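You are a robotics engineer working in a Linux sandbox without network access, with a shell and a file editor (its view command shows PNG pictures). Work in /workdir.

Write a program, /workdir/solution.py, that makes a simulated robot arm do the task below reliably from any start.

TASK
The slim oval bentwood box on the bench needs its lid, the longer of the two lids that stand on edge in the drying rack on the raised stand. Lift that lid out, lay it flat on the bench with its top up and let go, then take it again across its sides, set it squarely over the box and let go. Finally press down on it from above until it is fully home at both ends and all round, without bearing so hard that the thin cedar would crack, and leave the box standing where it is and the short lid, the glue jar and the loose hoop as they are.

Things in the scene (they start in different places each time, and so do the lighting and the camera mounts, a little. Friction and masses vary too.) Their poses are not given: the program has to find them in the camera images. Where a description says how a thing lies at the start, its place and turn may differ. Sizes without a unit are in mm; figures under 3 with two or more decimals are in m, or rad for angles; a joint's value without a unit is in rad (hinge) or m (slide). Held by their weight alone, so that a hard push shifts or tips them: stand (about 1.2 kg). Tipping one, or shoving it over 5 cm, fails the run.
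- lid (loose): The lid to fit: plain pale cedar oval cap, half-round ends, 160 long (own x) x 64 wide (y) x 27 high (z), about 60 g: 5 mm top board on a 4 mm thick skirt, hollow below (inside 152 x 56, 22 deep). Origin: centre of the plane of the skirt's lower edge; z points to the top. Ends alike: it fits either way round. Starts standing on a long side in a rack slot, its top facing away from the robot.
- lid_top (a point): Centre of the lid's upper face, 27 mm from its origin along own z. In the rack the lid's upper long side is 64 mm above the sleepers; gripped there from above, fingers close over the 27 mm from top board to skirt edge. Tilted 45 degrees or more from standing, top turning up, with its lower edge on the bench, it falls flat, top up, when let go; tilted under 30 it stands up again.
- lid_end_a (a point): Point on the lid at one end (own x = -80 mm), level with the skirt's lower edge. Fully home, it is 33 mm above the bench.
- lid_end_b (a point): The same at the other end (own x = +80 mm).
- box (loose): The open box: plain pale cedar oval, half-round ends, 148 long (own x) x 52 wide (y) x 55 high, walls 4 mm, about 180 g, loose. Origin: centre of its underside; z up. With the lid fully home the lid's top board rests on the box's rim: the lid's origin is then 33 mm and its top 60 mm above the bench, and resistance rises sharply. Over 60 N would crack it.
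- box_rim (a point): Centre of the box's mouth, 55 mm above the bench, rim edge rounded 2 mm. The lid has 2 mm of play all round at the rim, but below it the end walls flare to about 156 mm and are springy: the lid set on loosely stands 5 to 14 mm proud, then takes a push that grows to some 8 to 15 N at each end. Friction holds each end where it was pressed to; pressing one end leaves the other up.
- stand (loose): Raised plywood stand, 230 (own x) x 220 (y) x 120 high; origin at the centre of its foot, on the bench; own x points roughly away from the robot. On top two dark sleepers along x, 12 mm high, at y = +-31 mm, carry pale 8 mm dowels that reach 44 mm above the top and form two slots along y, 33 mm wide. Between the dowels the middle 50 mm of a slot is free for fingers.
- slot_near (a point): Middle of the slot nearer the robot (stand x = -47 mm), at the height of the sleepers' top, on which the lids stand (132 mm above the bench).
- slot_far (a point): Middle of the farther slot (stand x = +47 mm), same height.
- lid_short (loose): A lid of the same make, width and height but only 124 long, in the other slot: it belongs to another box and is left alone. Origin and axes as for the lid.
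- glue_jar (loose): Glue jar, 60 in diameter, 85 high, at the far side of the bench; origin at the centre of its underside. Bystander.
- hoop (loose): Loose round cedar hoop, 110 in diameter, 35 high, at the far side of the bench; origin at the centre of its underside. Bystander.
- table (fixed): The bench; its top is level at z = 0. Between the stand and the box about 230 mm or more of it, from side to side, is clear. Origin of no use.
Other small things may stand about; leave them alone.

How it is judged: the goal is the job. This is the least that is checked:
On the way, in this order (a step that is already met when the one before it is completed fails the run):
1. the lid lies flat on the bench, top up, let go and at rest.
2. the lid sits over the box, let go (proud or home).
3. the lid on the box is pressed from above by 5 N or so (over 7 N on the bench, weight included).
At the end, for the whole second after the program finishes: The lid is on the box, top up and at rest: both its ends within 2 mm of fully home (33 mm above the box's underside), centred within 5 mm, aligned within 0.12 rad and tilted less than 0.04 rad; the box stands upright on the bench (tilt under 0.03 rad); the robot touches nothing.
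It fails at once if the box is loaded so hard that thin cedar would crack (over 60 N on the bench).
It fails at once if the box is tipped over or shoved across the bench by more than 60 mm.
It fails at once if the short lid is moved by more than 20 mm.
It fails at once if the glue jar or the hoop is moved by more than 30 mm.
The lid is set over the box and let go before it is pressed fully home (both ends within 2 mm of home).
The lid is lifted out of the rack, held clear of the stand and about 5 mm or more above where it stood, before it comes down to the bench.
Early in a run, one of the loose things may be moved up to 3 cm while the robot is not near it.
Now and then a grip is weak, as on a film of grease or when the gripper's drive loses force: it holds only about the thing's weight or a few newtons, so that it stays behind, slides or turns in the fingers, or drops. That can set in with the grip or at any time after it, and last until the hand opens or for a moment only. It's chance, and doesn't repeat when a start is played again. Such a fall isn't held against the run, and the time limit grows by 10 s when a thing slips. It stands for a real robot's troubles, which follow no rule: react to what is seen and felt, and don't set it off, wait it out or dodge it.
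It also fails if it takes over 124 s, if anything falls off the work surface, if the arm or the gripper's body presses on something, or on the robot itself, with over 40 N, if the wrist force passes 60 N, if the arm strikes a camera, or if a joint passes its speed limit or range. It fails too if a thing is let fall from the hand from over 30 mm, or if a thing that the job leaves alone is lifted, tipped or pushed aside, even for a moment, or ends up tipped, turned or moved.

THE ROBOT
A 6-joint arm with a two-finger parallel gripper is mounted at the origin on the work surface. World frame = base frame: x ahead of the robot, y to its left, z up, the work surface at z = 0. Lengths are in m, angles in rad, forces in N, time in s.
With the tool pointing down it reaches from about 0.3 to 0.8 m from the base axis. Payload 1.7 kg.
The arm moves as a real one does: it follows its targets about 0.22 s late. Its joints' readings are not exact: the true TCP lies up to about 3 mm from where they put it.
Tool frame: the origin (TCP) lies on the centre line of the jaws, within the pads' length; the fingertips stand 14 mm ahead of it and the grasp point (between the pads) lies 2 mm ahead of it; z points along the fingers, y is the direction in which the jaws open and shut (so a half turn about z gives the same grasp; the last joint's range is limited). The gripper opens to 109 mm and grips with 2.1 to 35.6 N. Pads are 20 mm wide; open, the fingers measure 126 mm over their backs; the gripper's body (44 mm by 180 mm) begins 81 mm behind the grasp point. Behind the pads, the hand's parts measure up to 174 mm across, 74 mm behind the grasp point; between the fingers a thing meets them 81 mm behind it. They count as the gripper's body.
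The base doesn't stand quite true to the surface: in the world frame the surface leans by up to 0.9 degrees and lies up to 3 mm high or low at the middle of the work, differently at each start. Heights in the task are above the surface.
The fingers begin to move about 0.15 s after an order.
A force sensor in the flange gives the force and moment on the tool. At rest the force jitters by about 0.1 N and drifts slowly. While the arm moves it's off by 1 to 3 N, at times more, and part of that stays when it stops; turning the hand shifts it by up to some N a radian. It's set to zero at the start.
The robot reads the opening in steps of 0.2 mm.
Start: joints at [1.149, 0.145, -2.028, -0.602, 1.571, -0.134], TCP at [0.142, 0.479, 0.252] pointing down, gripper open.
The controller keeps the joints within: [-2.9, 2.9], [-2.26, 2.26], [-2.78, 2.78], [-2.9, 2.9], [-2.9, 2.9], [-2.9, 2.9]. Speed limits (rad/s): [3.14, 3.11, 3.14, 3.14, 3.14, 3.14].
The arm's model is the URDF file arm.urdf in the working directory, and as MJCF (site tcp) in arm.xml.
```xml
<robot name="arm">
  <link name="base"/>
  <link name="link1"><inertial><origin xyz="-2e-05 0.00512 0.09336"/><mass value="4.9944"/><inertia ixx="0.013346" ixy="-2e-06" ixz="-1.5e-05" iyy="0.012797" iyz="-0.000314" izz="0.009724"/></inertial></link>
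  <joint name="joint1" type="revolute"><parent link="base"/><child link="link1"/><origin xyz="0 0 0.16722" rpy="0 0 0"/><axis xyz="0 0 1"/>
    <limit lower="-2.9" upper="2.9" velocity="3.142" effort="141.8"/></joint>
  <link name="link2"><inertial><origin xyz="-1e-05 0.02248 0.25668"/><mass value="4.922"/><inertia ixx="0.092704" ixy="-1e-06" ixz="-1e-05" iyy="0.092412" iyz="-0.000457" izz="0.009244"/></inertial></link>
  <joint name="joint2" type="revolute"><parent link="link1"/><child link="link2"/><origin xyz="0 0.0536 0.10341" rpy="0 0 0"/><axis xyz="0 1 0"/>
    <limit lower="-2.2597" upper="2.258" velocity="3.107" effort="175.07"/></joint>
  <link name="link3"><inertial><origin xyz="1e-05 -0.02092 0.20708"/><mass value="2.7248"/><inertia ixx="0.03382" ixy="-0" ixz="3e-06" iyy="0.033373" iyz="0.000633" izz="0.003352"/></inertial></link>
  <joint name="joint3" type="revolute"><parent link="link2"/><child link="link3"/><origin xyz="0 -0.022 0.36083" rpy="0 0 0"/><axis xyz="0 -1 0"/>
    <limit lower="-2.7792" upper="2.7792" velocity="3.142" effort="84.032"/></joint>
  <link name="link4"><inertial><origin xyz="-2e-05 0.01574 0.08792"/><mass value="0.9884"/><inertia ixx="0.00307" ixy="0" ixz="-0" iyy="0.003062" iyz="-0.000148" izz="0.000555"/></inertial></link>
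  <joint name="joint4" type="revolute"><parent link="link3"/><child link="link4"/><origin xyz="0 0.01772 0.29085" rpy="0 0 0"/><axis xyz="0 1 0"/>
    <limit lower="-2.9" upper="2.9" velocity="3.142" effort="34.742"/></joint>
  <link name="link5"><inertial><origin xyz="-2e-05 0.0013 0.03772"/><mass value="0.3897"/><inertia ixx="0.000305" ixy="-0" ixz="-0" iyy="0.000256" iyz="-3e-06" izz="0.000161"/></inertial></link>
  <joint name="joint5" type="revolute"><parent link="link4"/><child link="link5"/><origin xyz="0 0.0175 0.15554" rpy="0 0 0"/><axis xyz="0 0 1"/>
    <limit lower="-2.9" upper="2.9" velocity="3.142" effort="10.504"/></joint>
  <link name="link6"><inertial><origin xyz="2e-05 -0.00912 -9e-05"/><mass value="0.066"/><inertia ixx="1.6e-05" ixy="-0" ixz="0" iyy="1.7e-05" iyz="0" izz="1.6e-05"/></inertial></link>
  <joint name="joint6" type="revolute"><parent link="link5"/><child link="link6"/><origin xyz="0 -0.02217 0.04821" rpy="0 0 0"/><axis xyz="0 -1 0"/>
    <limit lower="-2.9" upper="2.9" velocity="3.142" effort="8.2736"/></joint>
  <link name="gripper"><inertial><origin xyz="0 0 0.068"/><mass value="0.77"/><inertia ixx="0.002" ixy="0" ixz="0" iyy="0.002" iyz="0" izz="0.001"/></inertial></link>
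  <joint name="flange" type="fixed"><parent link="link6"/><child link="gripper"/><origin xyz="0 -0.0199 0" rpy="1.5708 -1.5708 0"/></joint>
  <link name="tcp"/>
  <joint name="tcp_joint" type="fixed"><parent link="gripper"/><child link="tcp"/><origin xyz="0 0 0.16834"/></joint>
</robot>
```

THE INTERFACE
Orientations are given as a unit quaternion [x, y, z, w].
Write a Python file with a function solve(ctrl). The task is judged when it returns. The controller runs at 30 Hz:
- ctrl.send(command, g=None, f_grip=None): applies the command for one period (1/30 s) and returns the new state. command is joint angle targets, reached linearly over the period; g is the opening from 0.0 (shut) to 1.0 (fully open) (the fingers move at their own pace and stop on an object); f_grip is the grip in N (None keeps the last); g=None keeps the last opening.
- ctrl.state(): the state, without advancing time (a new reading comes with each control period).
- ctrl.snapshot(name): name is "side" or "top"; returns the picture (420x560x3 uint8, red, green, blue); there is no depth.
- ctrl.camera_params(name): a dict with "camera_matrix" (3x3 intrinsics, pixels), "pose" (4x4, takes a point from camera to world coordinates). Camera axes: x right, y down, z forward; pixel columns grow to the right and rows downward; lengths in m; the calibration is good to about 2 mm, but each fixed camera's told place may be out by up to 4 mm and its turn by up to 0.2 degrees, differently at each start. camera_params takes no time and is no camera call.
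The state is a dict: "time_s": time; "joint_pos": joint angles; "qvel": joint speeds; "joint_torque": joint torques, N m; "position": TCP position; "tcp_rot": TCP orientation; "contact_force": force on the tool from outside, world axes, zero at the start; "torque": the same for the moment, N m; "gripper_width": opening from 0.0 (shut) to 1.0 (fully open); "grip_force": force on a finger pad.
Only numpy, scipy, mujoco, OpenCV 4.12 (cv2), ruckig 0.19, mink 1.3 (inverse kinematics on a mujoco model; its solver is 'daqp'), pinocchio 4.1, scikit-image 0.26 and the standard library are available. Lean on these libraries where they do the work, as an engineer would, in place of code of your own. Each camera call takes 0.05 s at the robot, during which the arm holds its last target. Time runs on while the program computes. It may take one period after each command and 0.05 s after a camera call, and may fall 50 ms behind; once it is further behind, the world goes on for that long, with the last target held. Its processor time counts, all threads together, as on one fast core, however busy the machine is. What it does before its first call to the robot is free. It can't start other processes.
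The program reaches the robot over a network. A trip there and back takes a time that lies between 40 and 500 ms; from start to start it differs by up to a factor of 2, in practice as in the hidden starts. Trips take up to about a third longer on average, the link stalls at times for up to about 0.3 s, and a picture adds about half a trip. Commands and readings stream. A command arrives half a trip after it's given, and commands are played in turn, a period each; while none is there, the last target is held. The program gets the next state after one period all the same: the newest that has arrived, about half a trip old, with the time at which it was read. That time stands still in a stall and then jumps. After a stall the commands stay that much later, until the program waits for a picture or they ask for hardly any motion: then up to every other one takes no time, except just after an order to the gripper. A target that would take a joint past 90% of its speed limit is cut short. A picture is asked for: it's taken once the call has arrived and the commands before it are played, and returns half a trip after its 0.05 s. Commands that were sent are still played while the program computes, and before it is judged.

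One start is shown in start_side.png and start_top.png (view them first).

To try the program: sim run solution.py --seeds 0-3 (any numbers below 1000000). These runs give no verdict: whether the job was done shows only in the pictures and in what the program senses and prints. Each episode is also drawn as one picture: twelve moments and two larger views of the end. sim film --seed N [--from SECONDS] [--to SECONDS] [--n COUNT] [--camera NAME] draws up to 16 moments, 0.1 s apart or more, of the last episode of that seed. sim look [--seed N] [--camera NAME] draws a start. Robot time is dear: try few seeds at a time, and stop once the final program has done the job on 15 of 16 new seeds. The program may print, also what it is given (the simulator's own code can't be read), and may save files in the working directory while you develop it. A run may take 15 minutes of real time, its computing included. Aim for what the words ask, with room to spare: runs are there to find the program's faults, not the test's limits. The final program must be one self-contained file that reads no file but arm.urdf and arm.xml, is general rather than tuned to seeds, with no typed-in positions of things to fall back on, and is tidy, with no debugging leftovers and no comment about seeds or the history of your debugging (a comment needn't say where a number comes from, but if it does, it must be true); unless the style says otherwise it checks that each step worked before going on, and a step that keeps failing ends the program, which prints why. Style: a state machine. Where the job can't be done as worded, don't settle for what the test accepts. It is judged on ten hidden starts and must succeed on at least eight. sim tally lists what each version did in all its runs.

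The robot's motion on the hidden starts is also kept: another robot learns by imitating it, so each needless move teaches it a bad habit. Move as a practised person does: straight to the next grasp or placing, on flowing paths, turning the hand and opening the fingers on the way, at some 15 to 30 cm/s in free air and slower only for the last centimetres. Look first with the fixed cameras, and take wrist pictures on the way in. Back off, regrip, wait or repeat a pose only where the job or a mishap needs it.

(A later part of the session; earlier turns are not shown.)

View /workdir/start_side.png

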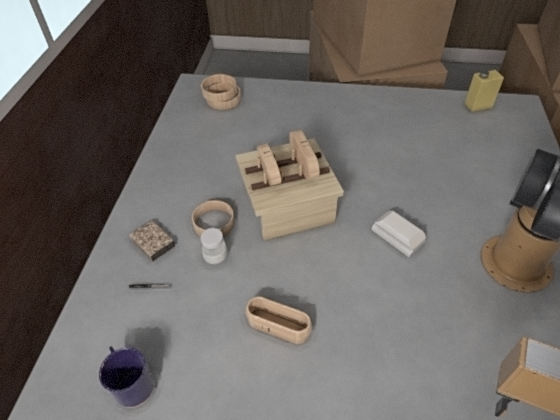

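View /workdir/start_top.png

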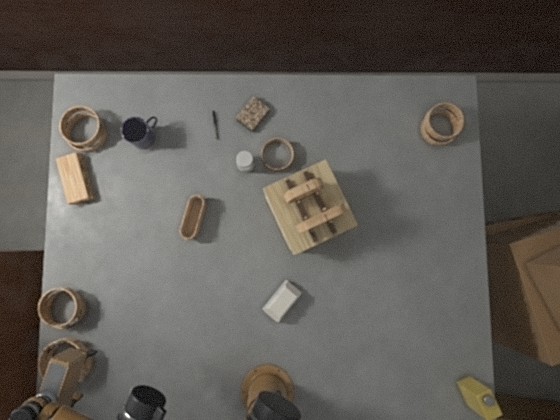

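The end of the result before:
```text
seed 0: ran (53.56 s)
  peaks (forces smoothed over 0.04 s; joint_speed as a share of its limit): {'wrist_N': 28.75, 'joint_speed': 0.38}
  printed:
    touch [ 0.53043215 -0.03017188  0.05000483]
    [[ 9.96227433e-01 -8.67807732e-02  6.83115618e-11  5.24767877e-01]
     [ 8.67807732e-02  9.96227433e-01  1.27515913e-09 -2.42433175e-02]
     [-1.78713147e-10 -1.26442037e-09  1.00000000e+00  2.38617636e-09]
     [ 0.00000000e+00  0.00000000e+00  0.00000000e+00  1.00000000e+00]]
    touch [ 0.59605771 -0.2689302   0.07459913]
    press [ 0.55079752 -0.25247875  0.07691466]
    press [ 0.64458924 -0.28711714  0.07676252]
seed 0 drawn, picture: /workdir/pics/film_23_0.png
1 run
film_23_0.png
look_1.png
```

View /workdir/pics/film_23_0.png

```bash
cd /workdir; cat > p.py <<'E'
import pickle,cv2,numpy as np
log,pics=pickle.load(open('ex.pkl','rb'))
np.set_printoptions(precision=1,suppress=True,linewidth=200)
for i,(p,s) in enumerate(log):
    if i%5==0: print(i,f"{s['time_s']:.2f}",p[:3]*1e3,(s['position']-p[:3])*1e3,s['contact_force'],f"{s['gripper_width']*109:.1f} {s['grip_force']:.1f}")
for n in('top','side'):
    t=[cv2.resize(r[n][0][70:370,130:430],None,fx=2,fy=2,interpolation=cv2.INTER_CUBIC) for r,s in pics]
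    cv2.imwrite(f'm_{n}.png',np.vstack([np.hstack(t[k*3:k*3+3]) for k in range(3)])[...,::-1])
E
python p.py
```

View /workdir/m_top.png

View /workdir/m_side.png

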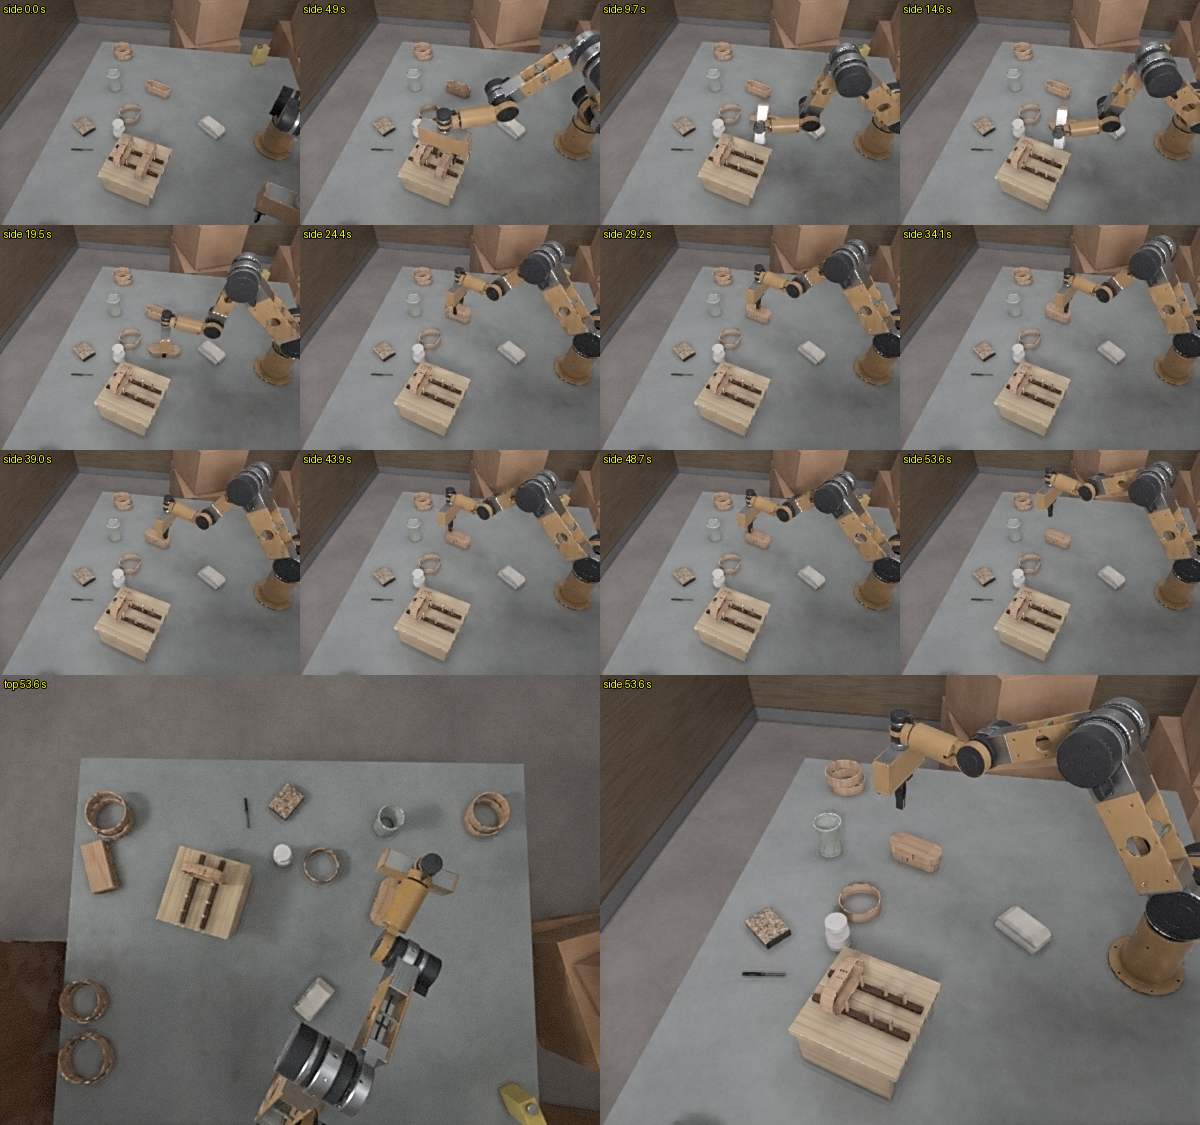

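```text
0 0.78 [141.8 479.1 251.7] [0.1 0.3 0.8] [-0.2 -0.3 -0.1] 109.0 0.0
5 0.96 [145.  477.5 251.6] [-3.1  1.9  0.9] [-0.2 -0.4  0.2] 109.0 0.0
10 1.09 [159.3 470.8 251.3] [-17.5   8.6   1.2] [ 0.  -0.3 -0. ] 109.0 0.0
15 1.24 [188.8 457.  250.6] [-46.9  22.4   1.9] [-0.1 -0.4 -0.1] 103.6 0.0
20 1.45 [233.1 436.3 249.6] [-85.6  41.5   3.6] [-0.7 -0.1 -0.1] 72.6 0.0
25 1.60 [289.  410.  248.3] [-127.1   60.3    3.7] [-0.7  1.7 -0.3] 60.5 0.0
30 1.75 [351.4 380.8 246.8] [-163.7   77.7    4.5] [-1.   1.6 -1.1] 60.1 0.0
35 1.92 [413.8 351.5 245.4] [-184.3   87.6    6. ] [0.5 0.6 0.4] 60.1 0.0
40 2.08 [469.9 325.3 244.1] [-188.2   87.9    5.9] [-1.2  0.3 -0.3] 60.1 0.0
45 2.25 [514.4 304.4 243.1] [-171.5   82.     6.9] [-0.2  0.2  1.2] 60.1 0.0
50 2.46 [544.  290.5 242.4] [-125.1   60.8    6.6] [-0.1  0.2 -0.9] 60.1 0.0
55 2.58 [558.5 283.7 242.1] [-104.7   50.2    5.6] [-0.9  0.5 -0. ] 60.1 0.0
60 2.79 [561.8 282.1 242. ] [-55.   26.5   4.8] [-0.   0.6 -1. ] 60.1 0.0
65 3.86 [561.8 282.1 239.6] [-0.1  0.1  2.5] [-1.5  0.3 -0.1] 60.1 0.0
70 4.04 [561.8 282.1 217.2] [-0.   0.  24.9] [-1.4  0.6 -0.2] 60.1 0.0
75 4.16 [561.8 282.1 194.5] [ 0.   0.  47.5] [-1.5  0.2 -0.1] 60.1 0.0
80 4.36 [561.8 282.1 192. ] [ 0.6  0.3 47.6] [-1.3  0.2 -0.5] 60.1 0.0
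85 4.56 [561.8 282.1 192. ] [ 0.8  0.3 24.2] [-0.1  1.5 -1.1] 60.1 0.0
90 4.69 [561.8 282.1 192. ] [0.1 0.  7.9] [-1.1 -0.4 -0.1] 60.1 0.0
95 4.88 [561.8 282.1 192. ] [0.2 0.1 1.7] [-0.8  0.1 -0.1] 60.1 0.0
100 5.05 [561.8 282.1 192. ] [0.3 0.1 1.2] [-1.   0.2 -0.1] 45.5 0.0
105 5.22 [561.8 282.1 192. ] [0.2 0.1 0.7] [-1.4 -0.6  1.5] 26.5 20.0
110 5.38 [561.8 282.1 192. ] [0.3 0.1 0.7] [-1.7 -0.4  2.6] 26.3 20.0
115 5.51 [561.8 282.1 192. ] [0.3 0.1 0.7] [-2.2 -0.7  3.5] 26.3 20.0
120 5.72 [561.8 282.1 192.7] [ 0.3  0.1 -0.1] [-2.6 -1.   5.2] 26.3 20.0
125 5.89 [561.8 282.1 212.2] [  0.3   0.1 -19.6] [-2.9 -1.   5.5] 26.3 20.0
130 6.05 [561.8 282.1 249.2] [  0.3   0.2 -56.5] [-2.8 -1.1  5.6] 26.3 20.0
135 6.22 [561.  275.  268.9] [  0.8   7.1 -76.3] [ 0.3 -0.4  3.4] 26.5 20.0
140 6.35 [558.1 248.8 263.5] [  1.5  32.3 -62.1] [-0.6 -0.1 -1. ] 26.5 20.0
145 6.56 [552.8 202.4 251.6] [  8.1  78.8 -14. ] [-2.7 -1.  -1.3] 26.5 20.0
150 6.72 [546.2 143.4 236.6] [ 14.7 131.1  21. ] [-0.1  0.3 -1.1] 26.3 20.0
155 6.89 [539.5  83.9 221.4] [ 18.7 165.3  37.9] [0.4 0.3 1.4] 26.5 20.0
160 7.03 [534.1  36.1 209.2] [ 20.4 177.4  41.9] [ 3.  -1.1 -0.2] 26.5 20.0
165 7.21 [530.9   8.3 202.1] [ 17.8 147.9  35.2] [ 2.9 -0.9 -0.5] 26.5 20.0
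170 7.39 [530.    0.2 200. ] [11.7 92.8 21.4] [ 4.2 -2.5  1.7] 26.5 20.0
175 7.53 [530.   -0.1 199.4] [ 6.5 51.7 11.3] [ 6.1 -4.  -1.4] 26.5 20.0
180 7.70 [530.   -2.  190.8] [ 2.1 20.7 12.5] [ 5.8 -5.6 -2.2] 26.5 20.0
185 7.88 [530.   -6.7 169.2] [ 0.5 10.9 32. ] [ 6.5 -6.  -0.5] 26.5 20.0
190 8.05 [530.  -13.5 137.6] [ 0.6 13.  62.4] [ 6.3 -5.9 -1. ] 26.5 20.0
195 8.22 [530.  -20.7 104.2] [ 0.6 15.7 85.4] [ 5.3 -6.4  0.7] 26.3 20.0
200 8.38 [530.  -26.4  77.7] [ 0.9 16.8 92.4] [ 5.1 -7.2  0.8] 26.3 20.0
205 8.56 [530.  -29.4  63.7] [ 1.  13.3 74.3] [ 5.9 -8.  -0.7] 26.3 20.0
210 8.72 [530. -30.  61.] [-0.3  7.8 45.2] [ 7.  -7.8  0.5] 26.3 20.0
215 8.88 [530. -30.  61.] [-3.7  2.9 17.9] [ 5.5 -7.2 -3.3] 26.3 20.0
220 9.06 [530. -30.  61.] [-3.9 -0.1  1.9] [ 4.9 -7.9 -1.6] 26.3 20.0
225 9.21 [530. -30.  61.] [-2.3 -0.7 -0.3] [ 5.6 -8.2 -1.5] 26.3 20.0
230 9.39 [530.  -30.   60.2] [-0.3 -0.4  1.6] [ 6.  -7.2 -1.2] 26.3 20.0
235 9.54 [530.  -30.   58.9] [-0.1 -0.2  2.6] [ 6.3 -7.7 -1.8] 26.3 20.0
240 9.72 [530.  -30.   57.5] [-0.  -0.1  3.5] [ 5.8 -8.1 -1.5] 26.3 20.0
245 9.89 [530.  -30.   56.2] [ 0.  -0.   3.9] [ 5.6 -8.2 -1. ] 26.3 20.0
250 10.03 [530.  -30.   54.9] [-0.  -0.   4.1] [ 5.8 -7.7 -1.4] 26.3 20.0
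255 10.22 [530.  -30.   53.5] [-0.  0.  4.] [ 5.9 -7.8 -1. ] 26.3 20.0
260 10.39 [530.  -30.   52.2] [-0. -0.  4.] [ 6.2 -7.5 -1.3] 26.3 20.0
265 10.56 [530.  -30.   50.9] [0. 0. 4.] [ 6.  -7.3 -0.8] 26.3 20.0
270 10.71 [530.  -30.   49.5] [ 0.  -0.   4.1] [ 6.3 -7.8 -0.6] 26.3 20.0
275 10.89 [530.  -30.   48.2] [-0. -0.  4.] [ 6.1 -7.6 -0.3] 26.3 20.0
280 11.05 [530.  -30.   46.9] [0.  0.  4.1] [ 6.5 -7.4 -1.1] 26.3 20.0
285 11.15 [530.  -30.   45.5] [ 0.1 -0.   4.8] [ 5.6 -7.4 -0.7] 26.3 20.0
290 11.39 [530.  -30.   44.7] [ 0.9 -0.3  5.1] [ 3.6 -7.   6.9] 26.5 19.9
295 11.54 [530.  -30.   44.7] [ 1.5 -0.5  4.9] [ 3.  -6.7 10.5] 26.5 19.9
300 11.71 [530.  -30.   44.7] [ 2.2 -0.7  4.7] [ 2.2 -6.  15.4] 26.5 19.9
305 11.89 [530.  -30.   44.7] [ 2.7 -0.9  4.6] [ 1.9 -6.  17.3] 26.5 20.0
310 12.87 [530.  -30.   44.7] [ 2.8 -0.9  4.5] [ 2.1 -6.1 17.4] 26.5 20.0
315 13.07 [530.  -30.   44.7] [ 2.8 -0.9  4.5] [ 2.2 -6.1 17.1] 26.5 20.0
320 13.23 [530.  -30.   44.7] [ 2.8 -0.9  4.6] [ 2.2 -6.  17.3] 26.5 20.0
325 13.41 [530.  -30.   44.7] [1.8 0.1 1.9] [ 5.8 -7.4 -0.3] 37.5 0.1
330 13.57 [530.  -28.2  46.2] [ 1.5 -1.7 -0.5] [ 5.2 -7.  -0.6] 58.0 0.1
335 13.75 [530.  -12.7  59.3] [  1.  -17.3 -14. ] [ 5.9 -7.1 -0.6] 59.9 0.1
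340 13.92 [530.    0.1  70. ] [  0.8 -30.  -25.1] [ 5.7 -7.5 -0.5] 60.1 0.1
345 14.94 [530.    0.5  70.5] [-0.6 -0.1 -0.9] [  4.4 -11.1  -2. ] 60.1 0.0
350 15.12 [530.   -1.7  71.1] [ 0.1  2.2 -0.5] [  4.7 -10.9  -1.3] 60.1 0.0
355 15.27 [530.   -7.3  72.6] [ 0.2  7.8 -1.9] [  4.7 -11.1  -1. ] 60.1 0.0
360 15.46 [530.  -15.4  74.7] [ 0.8 17.7 -4.4] [ 5.1 -9.2 -1.4] 80.8 0.0
365 15.56 [530.  -23.9  77. ] [ 1.9 26.  -5.7] [ 6.2 -8.4 -0.7] 92.9 0.0
370 15.78 [530.  -30.7  78.9] [ 1.1 26.2 -6.9] [ 6.3 -6.1 -1.1] 95.0 0.0
375 15.96 [530.  -34.3  79.8] [ 0.9 20.7 -6. ] [ 6.5 -6.3 -0.9] 95.0 0.0
380 16.12 [530. -35.  80.] [ 1.6 12.6 -3.2] [ 6.3 -6.9 -1. ] 95.0 0.0
385 16.25 [530. -35.  80.] [3.7 7.1 0.7] [ 6.4 -7.9  0.2] 95.0 0.0
390 16.40 [530. -35.  80.] [3.6 2.9 2.3] [ 5.2 -7.5 -0.2] 95.0 0.0
395 17.56 [529.2 -33.4  71.1] [ 0.8 -1.6  9. ] [ 6.2 -7.2 -0.3] 95.0 0.0
400 17.73 [526.6 -28.1  41.4] [ 3.4 -6.9 38.6] [ 6.1 -6.9 -0.5] 95.0 0.0
405 17.88 [524.9 -24.4  21.1] [  5.1 -10.5  58.8] [ 6.4 -6.9 -0.6] 95.0 0.0
410 18.05 [524.8 -24.2  20. ] [  5.5 -10.8  54.5] [ 6.1 -6.6  1.5] 95.0 0.0
415 18.23 [524.8 -24.2  20. ] [ 2.4 -7.  26.5] [ 5.1 -8.  -0.7] 95.0 0.0
420 18.38 [524.8 -24.2  20. ] [-0.5 -3.7  7.9] [ 6.4 -5.6  0.7] 95.0 0.0
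425 18.53 [524.8 -24.2  20. ] [-0.2 -1.7  2.3] [ 6.1 -6.2  0.9] 84.0 0.0
430 18.73 [524.8 -24.2  20. ] [ 0.6 -0.6  1.7] [ 4.8 -6.4  3.8] 64.0 20.0
435 18.91 [524.8 -24.2  20. ] [ 0.9 -0.4  1.7] [ 4.6 -7.1  7.3] 64.0 20.0
440 19.02 [524.8 -24.2  20. ] [ 0.9 -0.4  1.7] [ 4.5 -7.2  7.3] 64.0 20.0
445 19.23 [524.8 -24.2  20.1] [ 1.  -0.4  1.6] [ 4.5 -7.1  7.5] 64.0 20.0
450 19.39 [524.8 -24.2  34.2] [  0.9  -0.4 -12.5] [ 4.4 -6.8  7.5] 64.0 20.0
455 19.57 [524.8 -24.3  68. ] [  0.9  -0.4 -46.3] [ 4.4 -7.1  7.6] 64.0 20.0
460 19.74 [526.8 -31.2  88.9] [ -1.3   6.6 -66.9] [ 6.  -6.3 -0.8] 64.0 20.0
465 19.91 [534.7 -58.6  90. ] [-11.3  34.4 -55.2] [ 5.8 -6.6 -1.5] 64.0 20.0
470 20.04 [ 548.7 -106.6   90. ] [-23.6  82.1 -31. ] [ 5.3 -6.1 -0.8] 64.0 20.0
475 20.21 [ 565.6 -164.8   90. ] [-40.  136.5  -9.4] [ 4.8 -5.4 -0.3] 64.0 20.0
480 20.36 [ 581.1 -218.2   90. ] [-49.1 169.4  -3. ] [ 4.5 -6.3 -2.2] 64.0 20.0
485 20.57 [ 591.5 -254.1   90. ] [-42.2 151.1   1.4] [ 6.  -6.3 -1. ] 64.0 20.0
490 20.70 [ 595.4 -267.8   90. ] [-33.2 121.4   1.3] [ 7.4 -7.4 -2.5] 64.0 20.0
495 20.90 [ 595.7 -268.6   90. ] [-15.6  59.5   1.1] [ 6.  -9.2 -2.6] 64.0 20.0
500 21.05 [ 595.7 -268.6   90. ] [-6.7 25.8  0.8] [ 4.9 -9.7 -0.9] 64.0 20.0
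505 21.23 [ 595.7 -268.6   90. ] [-1.8  6.5  0.5] [ 7.  -9.9 -0.7] 64.0 20.0
510 22.15 [ 595.7 -268.6   86.3] [0.  0.  3.7] [ 5.8 -8.5 -1.2] 64.0 20.0
515 22.45 [ 595.7 -268.6   80.2] [-0.   0.   9.8] [ 6.1 -8.6 -1.1] 64.0 20.0
520 22.59 [ 595.7 -268.6   80. ] [-0.   0.   9.9] [ 6.  -8.6 -0.8] 64.0 20.0
525 22.75 [ 595.7 -268.6   80. ] [-0.7  0.4  7. ] [ 6.1 -8.9 -0.6] 64.0 20.0
530 22.96 [ 595.7 -268.6   80. ] [-0.1  0.1  1.2] [ 5.5 -9.2 -1. ] 64.0 20.0
535 23.12 [ 595.7 -268.6   79.5] [ 0.5 -0.3  1.3] [  5.7 -10.   -0. ] 64.0 20.0
540 23.31 [ 595.7 -268.6   78.1] [ 0.8 -0.5  2.9] [ 5.5 -9.3 -0.7] 64.0 20.0
545 23.46 [ 595.7 -268.6   76.8] [ 0.7 -0.4  4. ] [ 5.7 -9.4 -0.3] 64.0 20.0
550 23.62 [ 595.7 -268.6   75.5] [ 0.2 -0.1  3.8] [  6.1 -10.   -1. ] 64.0 20.0
555 23.80 [ 595.7 -268.6   74.1] [ 0.1 -0.   3.7] [ 6.  -9.7 -0.8] 64.0 20.0
560 23.97 [ 595.7 -268.6   72.8] [ 0.  -0.   3.8] [ 5.8 -9.5 -1.3] 64.0 20.0
565 24.06 [ 595.7 -268.6   71.5] [ 0.  -0.   4.4] [ 6.  -9.6 -1.7] 64.0 20.0
570 24.31 [ 595.7 -268.6   70.1] [ 0.3 -0.3  4.5] [  4.9 -10.7   3.1] 64.0 20.0
575 24.41 [ 595.7 -268.6   69.9] [ 0.5 -0.5  4.6] [  5.1 -11.3   5.1] 64.0 20.0
580 24.60 [ 595.7 -268.6   69.9] [-0.2 -0.1  2.4] [ 6.1 -9.3 -0.2] 64.0 20.0
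585 24.78 [ 595.7 -268.6   69.9] [-0.1 -0.2  1.7] [ 5.4 -9.3  1.2] 64.0 20.0
590 24.95 [ 595.7 -268.6   69.9] [-0.2 -0.1  0.2] [ 5.8 -9.8 -0.6] 64.0 20.0
595 25.78 [ 595.7 -268.6   69.9] [-0.2 -0.2 -0.1] [ 6.  -9.8 -0.4] 64.0 20.0
600 26.10 [ 595.7 -268.6   69.9] [-0.2 -0.2 -0.1] [  5.8 -10.   -0.3] 64.0 20.0
605 26.23 [ 595.7 -268.6   69.9] [-0.2 -0.2 -0.1] [ 5.9 -9.9 -0.4] 64.0 20.0
610 26.46 [ 595.7 -268.6   69.9] [-0.1 -0.1 -0.1] [ 5.5 -9.6  0.1] 86.2 0.0
615 26.63 [ 595.7 -268.6   70.5] [-0.1 -0.1 -0.7] [ 5.6 -9.6 -0.3] 89.8 0.0
620 26.80 [ 595.7 -268.6   81.8] [ -0.1  -0.1 -12. ] [ 5.5 -9.9 -0.1] 90.1 0.0
625 26.89 [ 595.7 -268.6   90. ] [ -0.1  -0.1 -20.2] [ 5.6 -9.6  0. ] 90.1 0.0
630 27.13 [ 595.7 -268.6   90. ] [ -0.1  -0.  -19.1] [ 6.  -9.8 -0.3] 90.1 0.0
635 27.27 [ 595.7 -268.6   90. ] [ -0.5   0.2 -11.6] [ 6.6 -9.6 -1. ] 90.1 0.0
640 27.44 [ 595.7 -268.6   90. ] [-0.9  0.4 -5.8] [ 6.  -9.4 -0. ] 90.1 0.0
645 27.62 [ 595.7 -268.6   90. ] [-0.9  0.4 -2. ] [ 5.6 -8.8 -0.1] 82.5 0.0
650 27.80 [ 595.7 -268.6   90. ] [-0.4  0.1 -0.7] [ 5.5 -9.4 -0.5] 54.9 0.0
655 27.97 [ 595.7 -268.6   90. ] [-0.2  0.  -0.4] [ 5.1 -9.6 -0.7] 28.7 0.0
660 28.13 [ 595.7 -268.6   90. ] [-0.1 -0.1 -0.2] [ 5.2 -9.1 -0.3] 3.9 0.0
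665 29.27 [ 593.4 -267.8   90.2] [ 2.3 -0.7 -0.2] [ 5.6 -9.1 -0.5] 0.4 0.0
670 29.48 [ 572.5 -260.    92.5] [23.3 -8.4 -2.5] [ 5.7 -9.  -0.3] 0.4 0.0
675 29.65 [ 551.2 -252.2   94.7] [ 44.7 -16.4  -4.2] [ 6.1 -9.1 -1.6] 0.4 0.0
680 29.80 [ 548.8 -251.3   95. ] [ 39.9 -13.1  -4.2] [ 6.4 -8.8 -0.2] 0.4 0.0
685 29.98 [ 548.8 -251.3   95. ] [22.9 -5.4 -2. ] [ 7.1 -8.4 -0.8] 0.4 0.0
690 30.12 [ 548.8 -251.3   95. ] [ 9.8 -0.6 -0.1] [ 5.4 -9.3  0.7] 0.4 0.0
695 30.15 [ 548.8 -251.3   95. ] [ 7.8 -0.   0.3] [ 5.5 -9.2  0.5] 0.4 0.0
700 30.47 [ 548.8 -251.3   94.5] [0.7 0.3 0.2] [ 6.9 -9.5 -0.4] 0.4 0.0
705 30.64 [ 548.8 -251.3   94. ] [0.2 0.1 0.8] [ 6.6 -9.5 -0.1] 0.4 0.0
710 30.81 [ 548.8 -251.3   93.5] [ 0.1 -0.   1.4] [ 6.4 -9.3  0.3] 0.4 0.0
715 30.98 [ 548.8 -251.3   93. ] [ 0.1 -0.1  2. ] [ 6.5 -9.6  0.3] 0.4 0.0
720 31.09 [ 548.8 -251.3   92.5] [ 0.2 -0.2  2.6] [ 6.5 -9.6 -0.1] 0.4 0.0
725 31.30 [ 548.8 -251.3   92. ] [ 0.4 -0.3  3.4] [ 6.6 -9.4  0.1] 0.4 0.0
730 31.48 [ 548.8 -251.3   91.5] [ 0.5 -0.3  3.5] [ 6.4 -9.4  0.2] 0.4 0.0
735 31.60 [ 548.8 -251.3   91. ] [ 0.3 -0.2  2.7] [ 5.9 -9.7  0.1] 0.4 0.0
740 31.81 [ 548.8 -251.3   90.5] [ 0.  -0.   1.7] [ 6.  -9.4  0.7] 0.4 0.0
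745 31.82 [ 548.8 -251.3   90. ] [-0.  -0.   2.2] [ 6.4 -9.4  0.6] 0.4 0.0
750 32.10 [ 548.8 -251.3   89.5] [-0.   0.   1.7] [ 6.4 -9.4  0.2] 0.4 0.0
755 32.29 [ 548.8 -251.3   89. ] [-0.  -0.   1.8] [ 6.3 -9.4  0.3] 0.4 0.0
760 32.48 [ 548.8 -251.3   88.5] [ 0.  -0.1  1.9] [ 6.  -9.2  0.3] 0.4 0.0
765 32.64 [ 548.8 -251.3   88. ] [ 0.1 -0.1  2. ] [  6.  -10.    0.6] 0.4 0.0
770 32.82 [ 548.8 -251.3   87.5] [-0.1  0.   1.8] [ 5.7 -9.8  0.8] 0.4 0.0
775 32.98 [ 548.8 -251.3   87. ] [-0.1  0.   1.7] [ 5.3 -9.6  0.9] 0.4 0.0
780 33.14 [ 548.8 -251.3   86.5] [-0.1 -0.   1.8] [ 5.7 -9.3  0.5] 0.4 0.0
785 33.32 [ 548.8 -251.3   86. ] [ 0.  -0.   1.9] [ 5.9 -9.6  0.8] 0.4 0.0
790 33.45 [ 548.8 -251.3   85.5] [ 0.1 -0.1  2. ] [ 5.8 -9.1  0.7] 0.4 0.0
795 33.65 [ 548.8 -251.3   85. ] [ 0.1 -0.1  1.9] [ 6.  -9.2  0.3] 0.4 0.0
800 33.82 [ 548.8 -251.3   84.5] [-0.2  0.1  1.7] [ 6.2 -9.3  0.5] 0.4 0.0
805 33.98 [ 548.8 -251.3   84. ] [-0.1  0.   1.8] [ 5.9 -9.5  0.5] 0.4 0.0
810 34.15 [ 548.8 -251.3   83.5] [-0.1 -0.   1.8] [ 6.2 -9.4  0.5] 0.4 0.0
815 34.33 [ 548.8 -251.3   83. ] [ 0.  -0.   1.8] [ 5.9 -9.5  0.1] 0.4 0.0
820 34.39 [ 548.8 -251.3   82.5] [ 0.  -0.   2.1] [ 6.  -9.7  0.2] 0.4 0.0
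825 34.65 [ 548.8 -251.3   82. ] [ 0.1 -0.1  2. ] [ 6.1 -9.5  0.9] 0.4 0.0
830 34.78 [ 548.8 -251.3   81.5] [ 0.1 -0.1  2.1] [ 6.5 -9.5  0.9] 0.4 0.0
835 34.96 [ 548.8 -251.3   81. ] [-0.1  0.1  1.8] [ 6.3 -9.7  0.3] 0.4 0.0
840 35.15 [ 548.8 -251.3   80.5] [-0.   0.1  1.8] [ 6.1 -9.5  0.5] 0.4 0.3
845 35.31 [ 548.8 -251.3   80. ] [ 0.1 -0.   2.1] [ 4.3 -9.2  2.7] 0.4 1.1
850 35.47 [ 548.8 -251.3   79.5] [ 0.1 -0.1  2.2] [ 4.3 -9.8  2.8] 0.4 1.3
855 35.63 [ 548.8 -251.3   79. ] [ 0.1 -0.1  2.1] [ 4.6 -9.7  3. ] 0.4 1.5
860 35.82 [ 548.8 -251.3   78.5] [ 0.2 -0.1  2.1] [ 3.9 -9.5  3.4] 0.4 1.7
865 35.98 [ 548.8 -251.3   78. ] [ 0.2 -0.1  2.1] [ 4.1 -9.5  4.3] 0.4 1.8
870 36.13 [ 548.8 -251.3   77.5] [ 0.2 -0.1  2.1] [ 4.  -9.5  4.7] 0.4 2.0
875 36.31 [ 548.8 -251.3   77. ] [ 0.1 -0.   2. ] [ 4.7 -9.5  4.4] 0.4 2.0
880 36.45 [ 548.8 -251.3   76.5] [ 0. -0.  2.] [ 3.7 -9.4  4.9] 0.4 2.4
885 36.60 [ 548.8 -251.3   76. ] [ 0.  -0.   2.1] [ 4.1 -8.9  5.2] 0.4 2.4
890 36.78 [ 548.8 -251.3   75.5] [ 0.3 -0.2  2.4] [ 3.1 -8.7  7.4] 0.4 3.6
895 36.97 [ 548.8 -251.3   75. ] [ 0.5 -0.3  2.8] [ 3.2 -8.5  9.1] 0.4 4.3
900 37.12 [ 548.8 -251.3   74.5] [ 0.7 -0.4  3.2] [ 2.8 -8.5 10.8] 0.4 5.2
905 37.32 [ 548.8 -251.3   74. ] [ 0.9 -0.6  3.5] [ 2.4 -9.1 12.1] 0.4 5.8
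910 37.42 [ 548.8 -251.3   73.5] [ 1.  -0.6  3.9] [ 2.5 -9.  13.1] 0.4 6.3
915 37.58 [ 548.8 -251.3   73. ] [ 1.2 -0.7  4.3] [ 2.1 -8.5 14.9] 0.4 7.2
920 37.80 [ 548.8 -251.3   72.5] [ 1.5 -0.9  4.6] [ 1.4 -8.4 16.7] 0.4 8.1
925 37.97 [ 548.8 -251.3   72. ] [ 1.7 -1.   5. ] [ 1.1 -8.2 18.2] 0.4 8.9
930 38.12 [ 548.8 -251.3   71.5] [ 1.9 -1.1  5.4] [ 0.7 -8.2 20.4] 0.4 9.9
935 38.31 [ 548.8 -251.3   71.4] [ 2.2 -1.3  5.5] [ 0.8 -7.7 22.2] 0.4 11.1
940 38.45 [ 548.8 -251.3   71.4] [ 2.4 -1.4  5.4] [ 0.7 -7.5 23.9] 0.4 11.9
945 38.63 [ 548.8 -251.3   71.4] [ 2.6 -1.6  5.4] [-0.3 -6.7 26. ] 0.4 13.0
950 38.81 [ 548.8 -251.3   71.4] [ 2.8 -1.7  5.3] [-0.5 -6.5 27.5] 0.4 13.8
955 38.98 [ 548.8 -251.3   71.4] [ 2.9 -1.7  5.3] [-0.2 -6.3 27.8] 0.4 13.9
960 39.08 [ 548.8 -251.3   71.4] [ 2.8 -1.7  5.3] [-0.3 -6.4 27.7] 0.4 13.9
965 39.27 [ 548.8 -251.3   75.1] [ 2.9 -1.7  1.7] [-0.6 -6.2 27.7] 0.4 13.9
970 39.48 [ 548.8 -251.3   88.3] [  2.9  -1.7 -11.6] [-0.5 -6.2 28. ] 0.4 13.9
975 39.62 [ 548.9 -251.3   91.4] [  2.8  -1.7 -14.7] [-0.3 -6.5 28.1] 0.4 13.9
980 39.80 [ 561.4 -256.    91.9] [-11.3   3.9 -14.9] [  6.9 -10.5   3.1] 0.4 1.8
985 39.98 [ 597.2 -269.2   93.3] [-49.3  18.5  -9.1] [ 6.  -9.  -0.8] 0.4 0.0
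990 40.12 [ 631.9 -282.    94.6] [-83.4  30.9  -6.6] [ 5.  -8.9 -1.5] 0.4 0.0
995 40.29 [ 642.6 -285.9   95. ] [-77.6  25.8   0.1] [ 4.8 -8.2 -0.2] 0.4 0.0
1000 40.48 [ 642.6 -285.9   95. ] [-42.7  12.1   1.3] [ 7.  -9.8 -0.6] 0.4 0.0
1005 40.65 [ 642.6 -285.9   95. ] [-14.3   1.7   1.2] [  6.3 -10.1   0.8] 0.4 0.0
1010 40.81 [ 642.6 -285.9   95. ] [-4.7 -1.4  1.2] [ 5.7 -9.2 -0.3] 0.4 0.0
1015 40.93 [ 642.6 -285.9   94.7] [-2.  -1.2  1.6] [ 5.1 -9.   0.3] 0.4 0.0
1020 41.15 [ 642.6 -285.9   94.2] [-0.4 -0.3  1.4] [ 5.5 -9.2  0.2] 0.4 0.0
1025 41.32 [ 642.6 -285.9   93.7] [-0.1 -0.   1.5] [ 6.2 -9.4 -0.1] 0.4 0.0
1030 41.41 [ 642.6 -285.9   93.2] [-0.1  0.   1.6] [ 6.1 -9.2 -0.1] 0.4 0.0
1035 41.60 [ 642.6 -285.9   92.7] [-0.3  0.2  1.3] [ 6.1 -8.9 -0.3] 0.4 0.0
1040 41.80 [ 642.6 -285.9   92.2] [-0.4  0.3  1. ] [ 5.8 -9.3  0.1] 0.4 0.0
1045 41.94 [ 642.6 -285.9   91.7] [-0.5  0.3  1. ] [ 6.1 -9.6 -0.1] 0.4 0.0
1050 42.10 [ 642.6 -285.9   91.2] [-0.6  0.4  1. ] [ 6.  -9.4 -0.5] 0.4 0.0
1055 42.30 [ 642.6 -285.9   90.7] [-0.1  0.1  1.5] [ 6.1 -9.8 -0.5] 0.4 0.0
1060 42.48 [ 642.6 -285.9   90.2] [ 0.1 -0.   1.7] [ 6.2 -9.8 -0.2] 0.4 0.0
1065 42.64 [ 642.6 -285.9   89.7] [ 0.3 -0.1  1.8] [ 6.  -9.8 -0.2] 0.4 0.0
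1070 42.82 [ 642.6 -285.9   89.2] [ 0.3 -0.2  1.9] [ 6.5 -9.1 -0.2] 0.4 0.0
1075 42.98 [ 642.6 -285.9   88.7] [ 0.4 -0.2  2. ] [ 6.3 -9.4  0.2] 0.4 0.0
1080 43.15 [ 642.6 -285.9   88.2] [ 0.5 -0.2  2.1] [ 6.2 -9.4  0.2] 0.4 0.0
1085 43.32 [ 642.6 -285.9   87.7] [ 0.5 -0.3  2.2] [ 6.  -9.2  0.3] 0.4 0.0
1090 43.46 [ 642.6 -285.9   87.2] [ 0.5 -0.3  2.3] [ 5.8 -9.1  0.1] 0.4 0.0
1095 43.62 [ 642.6 -285.9   86.7] [ 0.5 -0.3  2.3] [ 6.1 -9.3  0.3] 0.4 0.0
1100 43.82 [ 642.6 -285.9   86.2] [ 0.1 -0.1  1.7] [ 5.9 -9.   0.2] 0.4 0.0
1105 43.88 [ 642.6 -285.9   85.7] [ 0.1 -0.1  2. ] [ 5.9 -9.4  0.1] 0.4 0.0
1110 44.14 [ 642.6 -285.9   85.2] [ 0.  -0.   1.6] [ 5.9 -9.3  0. ] 0.4 0.0
1115 44.31 [ 642.6 -285.9   84.7] [-0.  -0.   1.6] [ 6.  -9.3  0. ] 0.4 0.0
1120 44.48 [ 642.6 -285.9   84.2] [-0.  -0.   1.7] [ 5.7 -9.2 -0.2] 0.4 0.0
1125 44.65 [ 642.6 -285.9   83.7] [-0.  -0.   1.7] [ 5.7 -9.9  0. ] 0.4 0.0
1130 44.78 [ 642.6 -285.9   83.2] [-0.  -0.   1.8] [ 5.5 -9.2 -0.1] 0.4 0.0
1135 44.96 [ 642.6 -285.9   82.7] [-0.  -0.   1.7] [ 5.9 -9.6 -0.2] 0.4 0.0
1140 45.15 [ 642.6 -285.9   82.2] [-0.  -0.   1.6] [  5.7 -10.   -0.4] 0.4 0.0
1145 45.29 [ 642.6 -285.9   81.7] [-0.  -0.   1.7] [ 5.6 -9.5 -0.3] 0.4 0.0
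1150 45.45 [ 642.6 -285.9   81.2] [-0.  -0.   1.7] [  5.8 -10.   -0.4] 0.4 0.0
1155 45.56 [ 642.6 -285.9   80.7] [-0.  -0.   1.9] [  5.7 -10.1  -0.2] 0.4 0.0
1160 45.79 [ 642.6 -285.9   80.2] [-0.  -0.   1.7] [ 5.6 -9.6  0.2] 0.4 0.0
1165 45.97 [ 642.6 -285.9   79.7] [-0.  -0.   1.7] [ 5.8 -9.5 -0. ] 0.4 0.0
1170 46.12 [ 642.6 -285.9   79.2] [ 0.  -0.   1.8] [ 5.6 -9.5  0.3] 0.4 0.0
1175 46.26 [ 642.6 -285.9   78.7] [-0.  -0.   1.9] [ 5.8 -9.6  0.2] 0.4 0.0
1180 46.44 [ 642.6 -285.9   78.2] [-0.  -0.   1.8] [ 5.6 -9.3 -0.1] 0.4 0.0
1185 46.62 [ 642.6 -285.9   77.7] [-0.  -0.   1.7] [  6.  -10.   -0.1] 0.4 0.0
1190 46.82 [ 642.6 -285.9   77.2] [-0.  -0.   1.7] [ 5.9 -9.5  0.1] 0.4 0.0
1195 46.91 [ 642.6 -285.9   76.7] [-0.  -0.   1.9] [ 6.  -9.3  0.2] 0.4 0.0
1200 47.10 [ 642.6 -285.9   76.2] [ 0.2 -0.1  2.2] [ 4.9 -8.5  2.8] 0.4 1.3
1205 47.32 [ 642.6 -285.9   75.7] [ 0.3 -0.2  2.4] [ 4.7 -8.5  4.6] 0.4 2.1
1210 47.43 [ 642.6 -285.9   75.2] [ 0.4 -0.2  2.5] [ 5.5 -8.7  5.1] 0.4 2.4
1215 47.65 [ 642.6 -285.9   74.7] [ 0.5 -0.3  2.5] [ 5.5 -9.1  5.7] 0.4 2.8
1220 47.82 [ 642.6 -285.9   74.2] [ 0.6 -0.3  2.7] [ 5.3 -9.2  6.9] 0.4 3.4
1225 47.95 [ 642.6 -285.9   73.7] [ 0.7 -0.4  3.2] [ 3.9 -8.   9.3] 0.4 4.5
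1230 48.14 [ 642.6 -285.9   73.2] [ 0.9 -0.6  3.7] [ 2.7 -7.9 11.1] 0.4 5.5
1235 48.27 [ 642.6 -285.9   72.7] [ 1.1 -0.6  4.1] [ 2.3 -7.8 12.7] 0.4 6.2
1240 48.48 [ 642.6 -285.9   72.2] [ 1.4 -0.8  4.6] [ 2.3 -7.7 14.6] 0.4 7.2
1245 48.60 [ 642.6 -285.9   71.7] [ 1.5 -0.9  5.1] [ 2.  -7.8 15.9] 0.4 7.8
1250 48.79 [ 642.6 -285.9   71.2] [ 1.8 -1.   5.6] [ 1.5 -7.  17.7] 0.4 8.8
1255 48.96 [ 642.6 -285.9   70.7] [ 2.  -1.2  6.1] [ 1.3 -6.9 19.7] 0.4 9.7
1260 49.13 [ 642.6 -285.9   70.7] [ 2.2 -1.3  6.1] [ 0.7 -6.6 21.9] 0.4 10.6
1265 49.29 [ 642.6 -285.9   70.7] [ 2.5 -1.4  6. ] [ 0.3 -6.4 23.3] 0.4 11.4
1270 49.48 [ 642.6 -285.9   70.7] [ 2.7 -1.5  6. ] [ 0.1 -6.3 25.1] 0.4 12.2
1275 49.62 [ 642.6 -285.9   70.7] [ 2.7 -1.6  6. ] [ 0.1 -6.2 24.7] 0.4 12.3
1280 49.81 [ 642.6 -285.9   70.7] [ 2.8 -1.6  6. ] [ 0.2 -6.3 24.9] 0.4 12.4
1285 49.92 [ 642.6 -285.9   70.7] [ 2.8 -1.6  6. ] [ 0.2 -6.1 25.3] 0.4 12.4
1290 50.13 [ 642.6 -285.9   76.8] [ 2.8 -1.6 -0.1] [ 0.1 -6.1 24.9] 0.4 12.4
1295 50.28 [ 642.6 -285.9   89.3] [  2.8  -1.6 -12.6] [ 0.1 -6.3 25.1] 0.4 12.4
1300 50.43 [ 642.6 -285.9   91.4] [  2.8  -1.6 -14.7] [-0.3 -6.2 24.9] 0.4 12.4
1305 50.64 [ 642.6 -285.9  110.3] [  1.1  -0.6 -33.3] [ 6.5 -9.8  1.6] 0.4 1.0
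1310 50.73 [ 642.6 -285.9  151. ] [ -0.7   0.3 -72. ] [ 6.  -9.2 -0.2] 0.4 0.0
1315 50.98 [ 642.6 -285.9  183.8] [ -1.7   0.9 -92.8] [ 5.6 -9.1 -1.2] 0.4 0.0
1320 51.12 [ 642.6 -285.9  190.7] [ -1.4   0.8 -88.3] [  4.8 -10.   -0.4] 0.4 0.0
```

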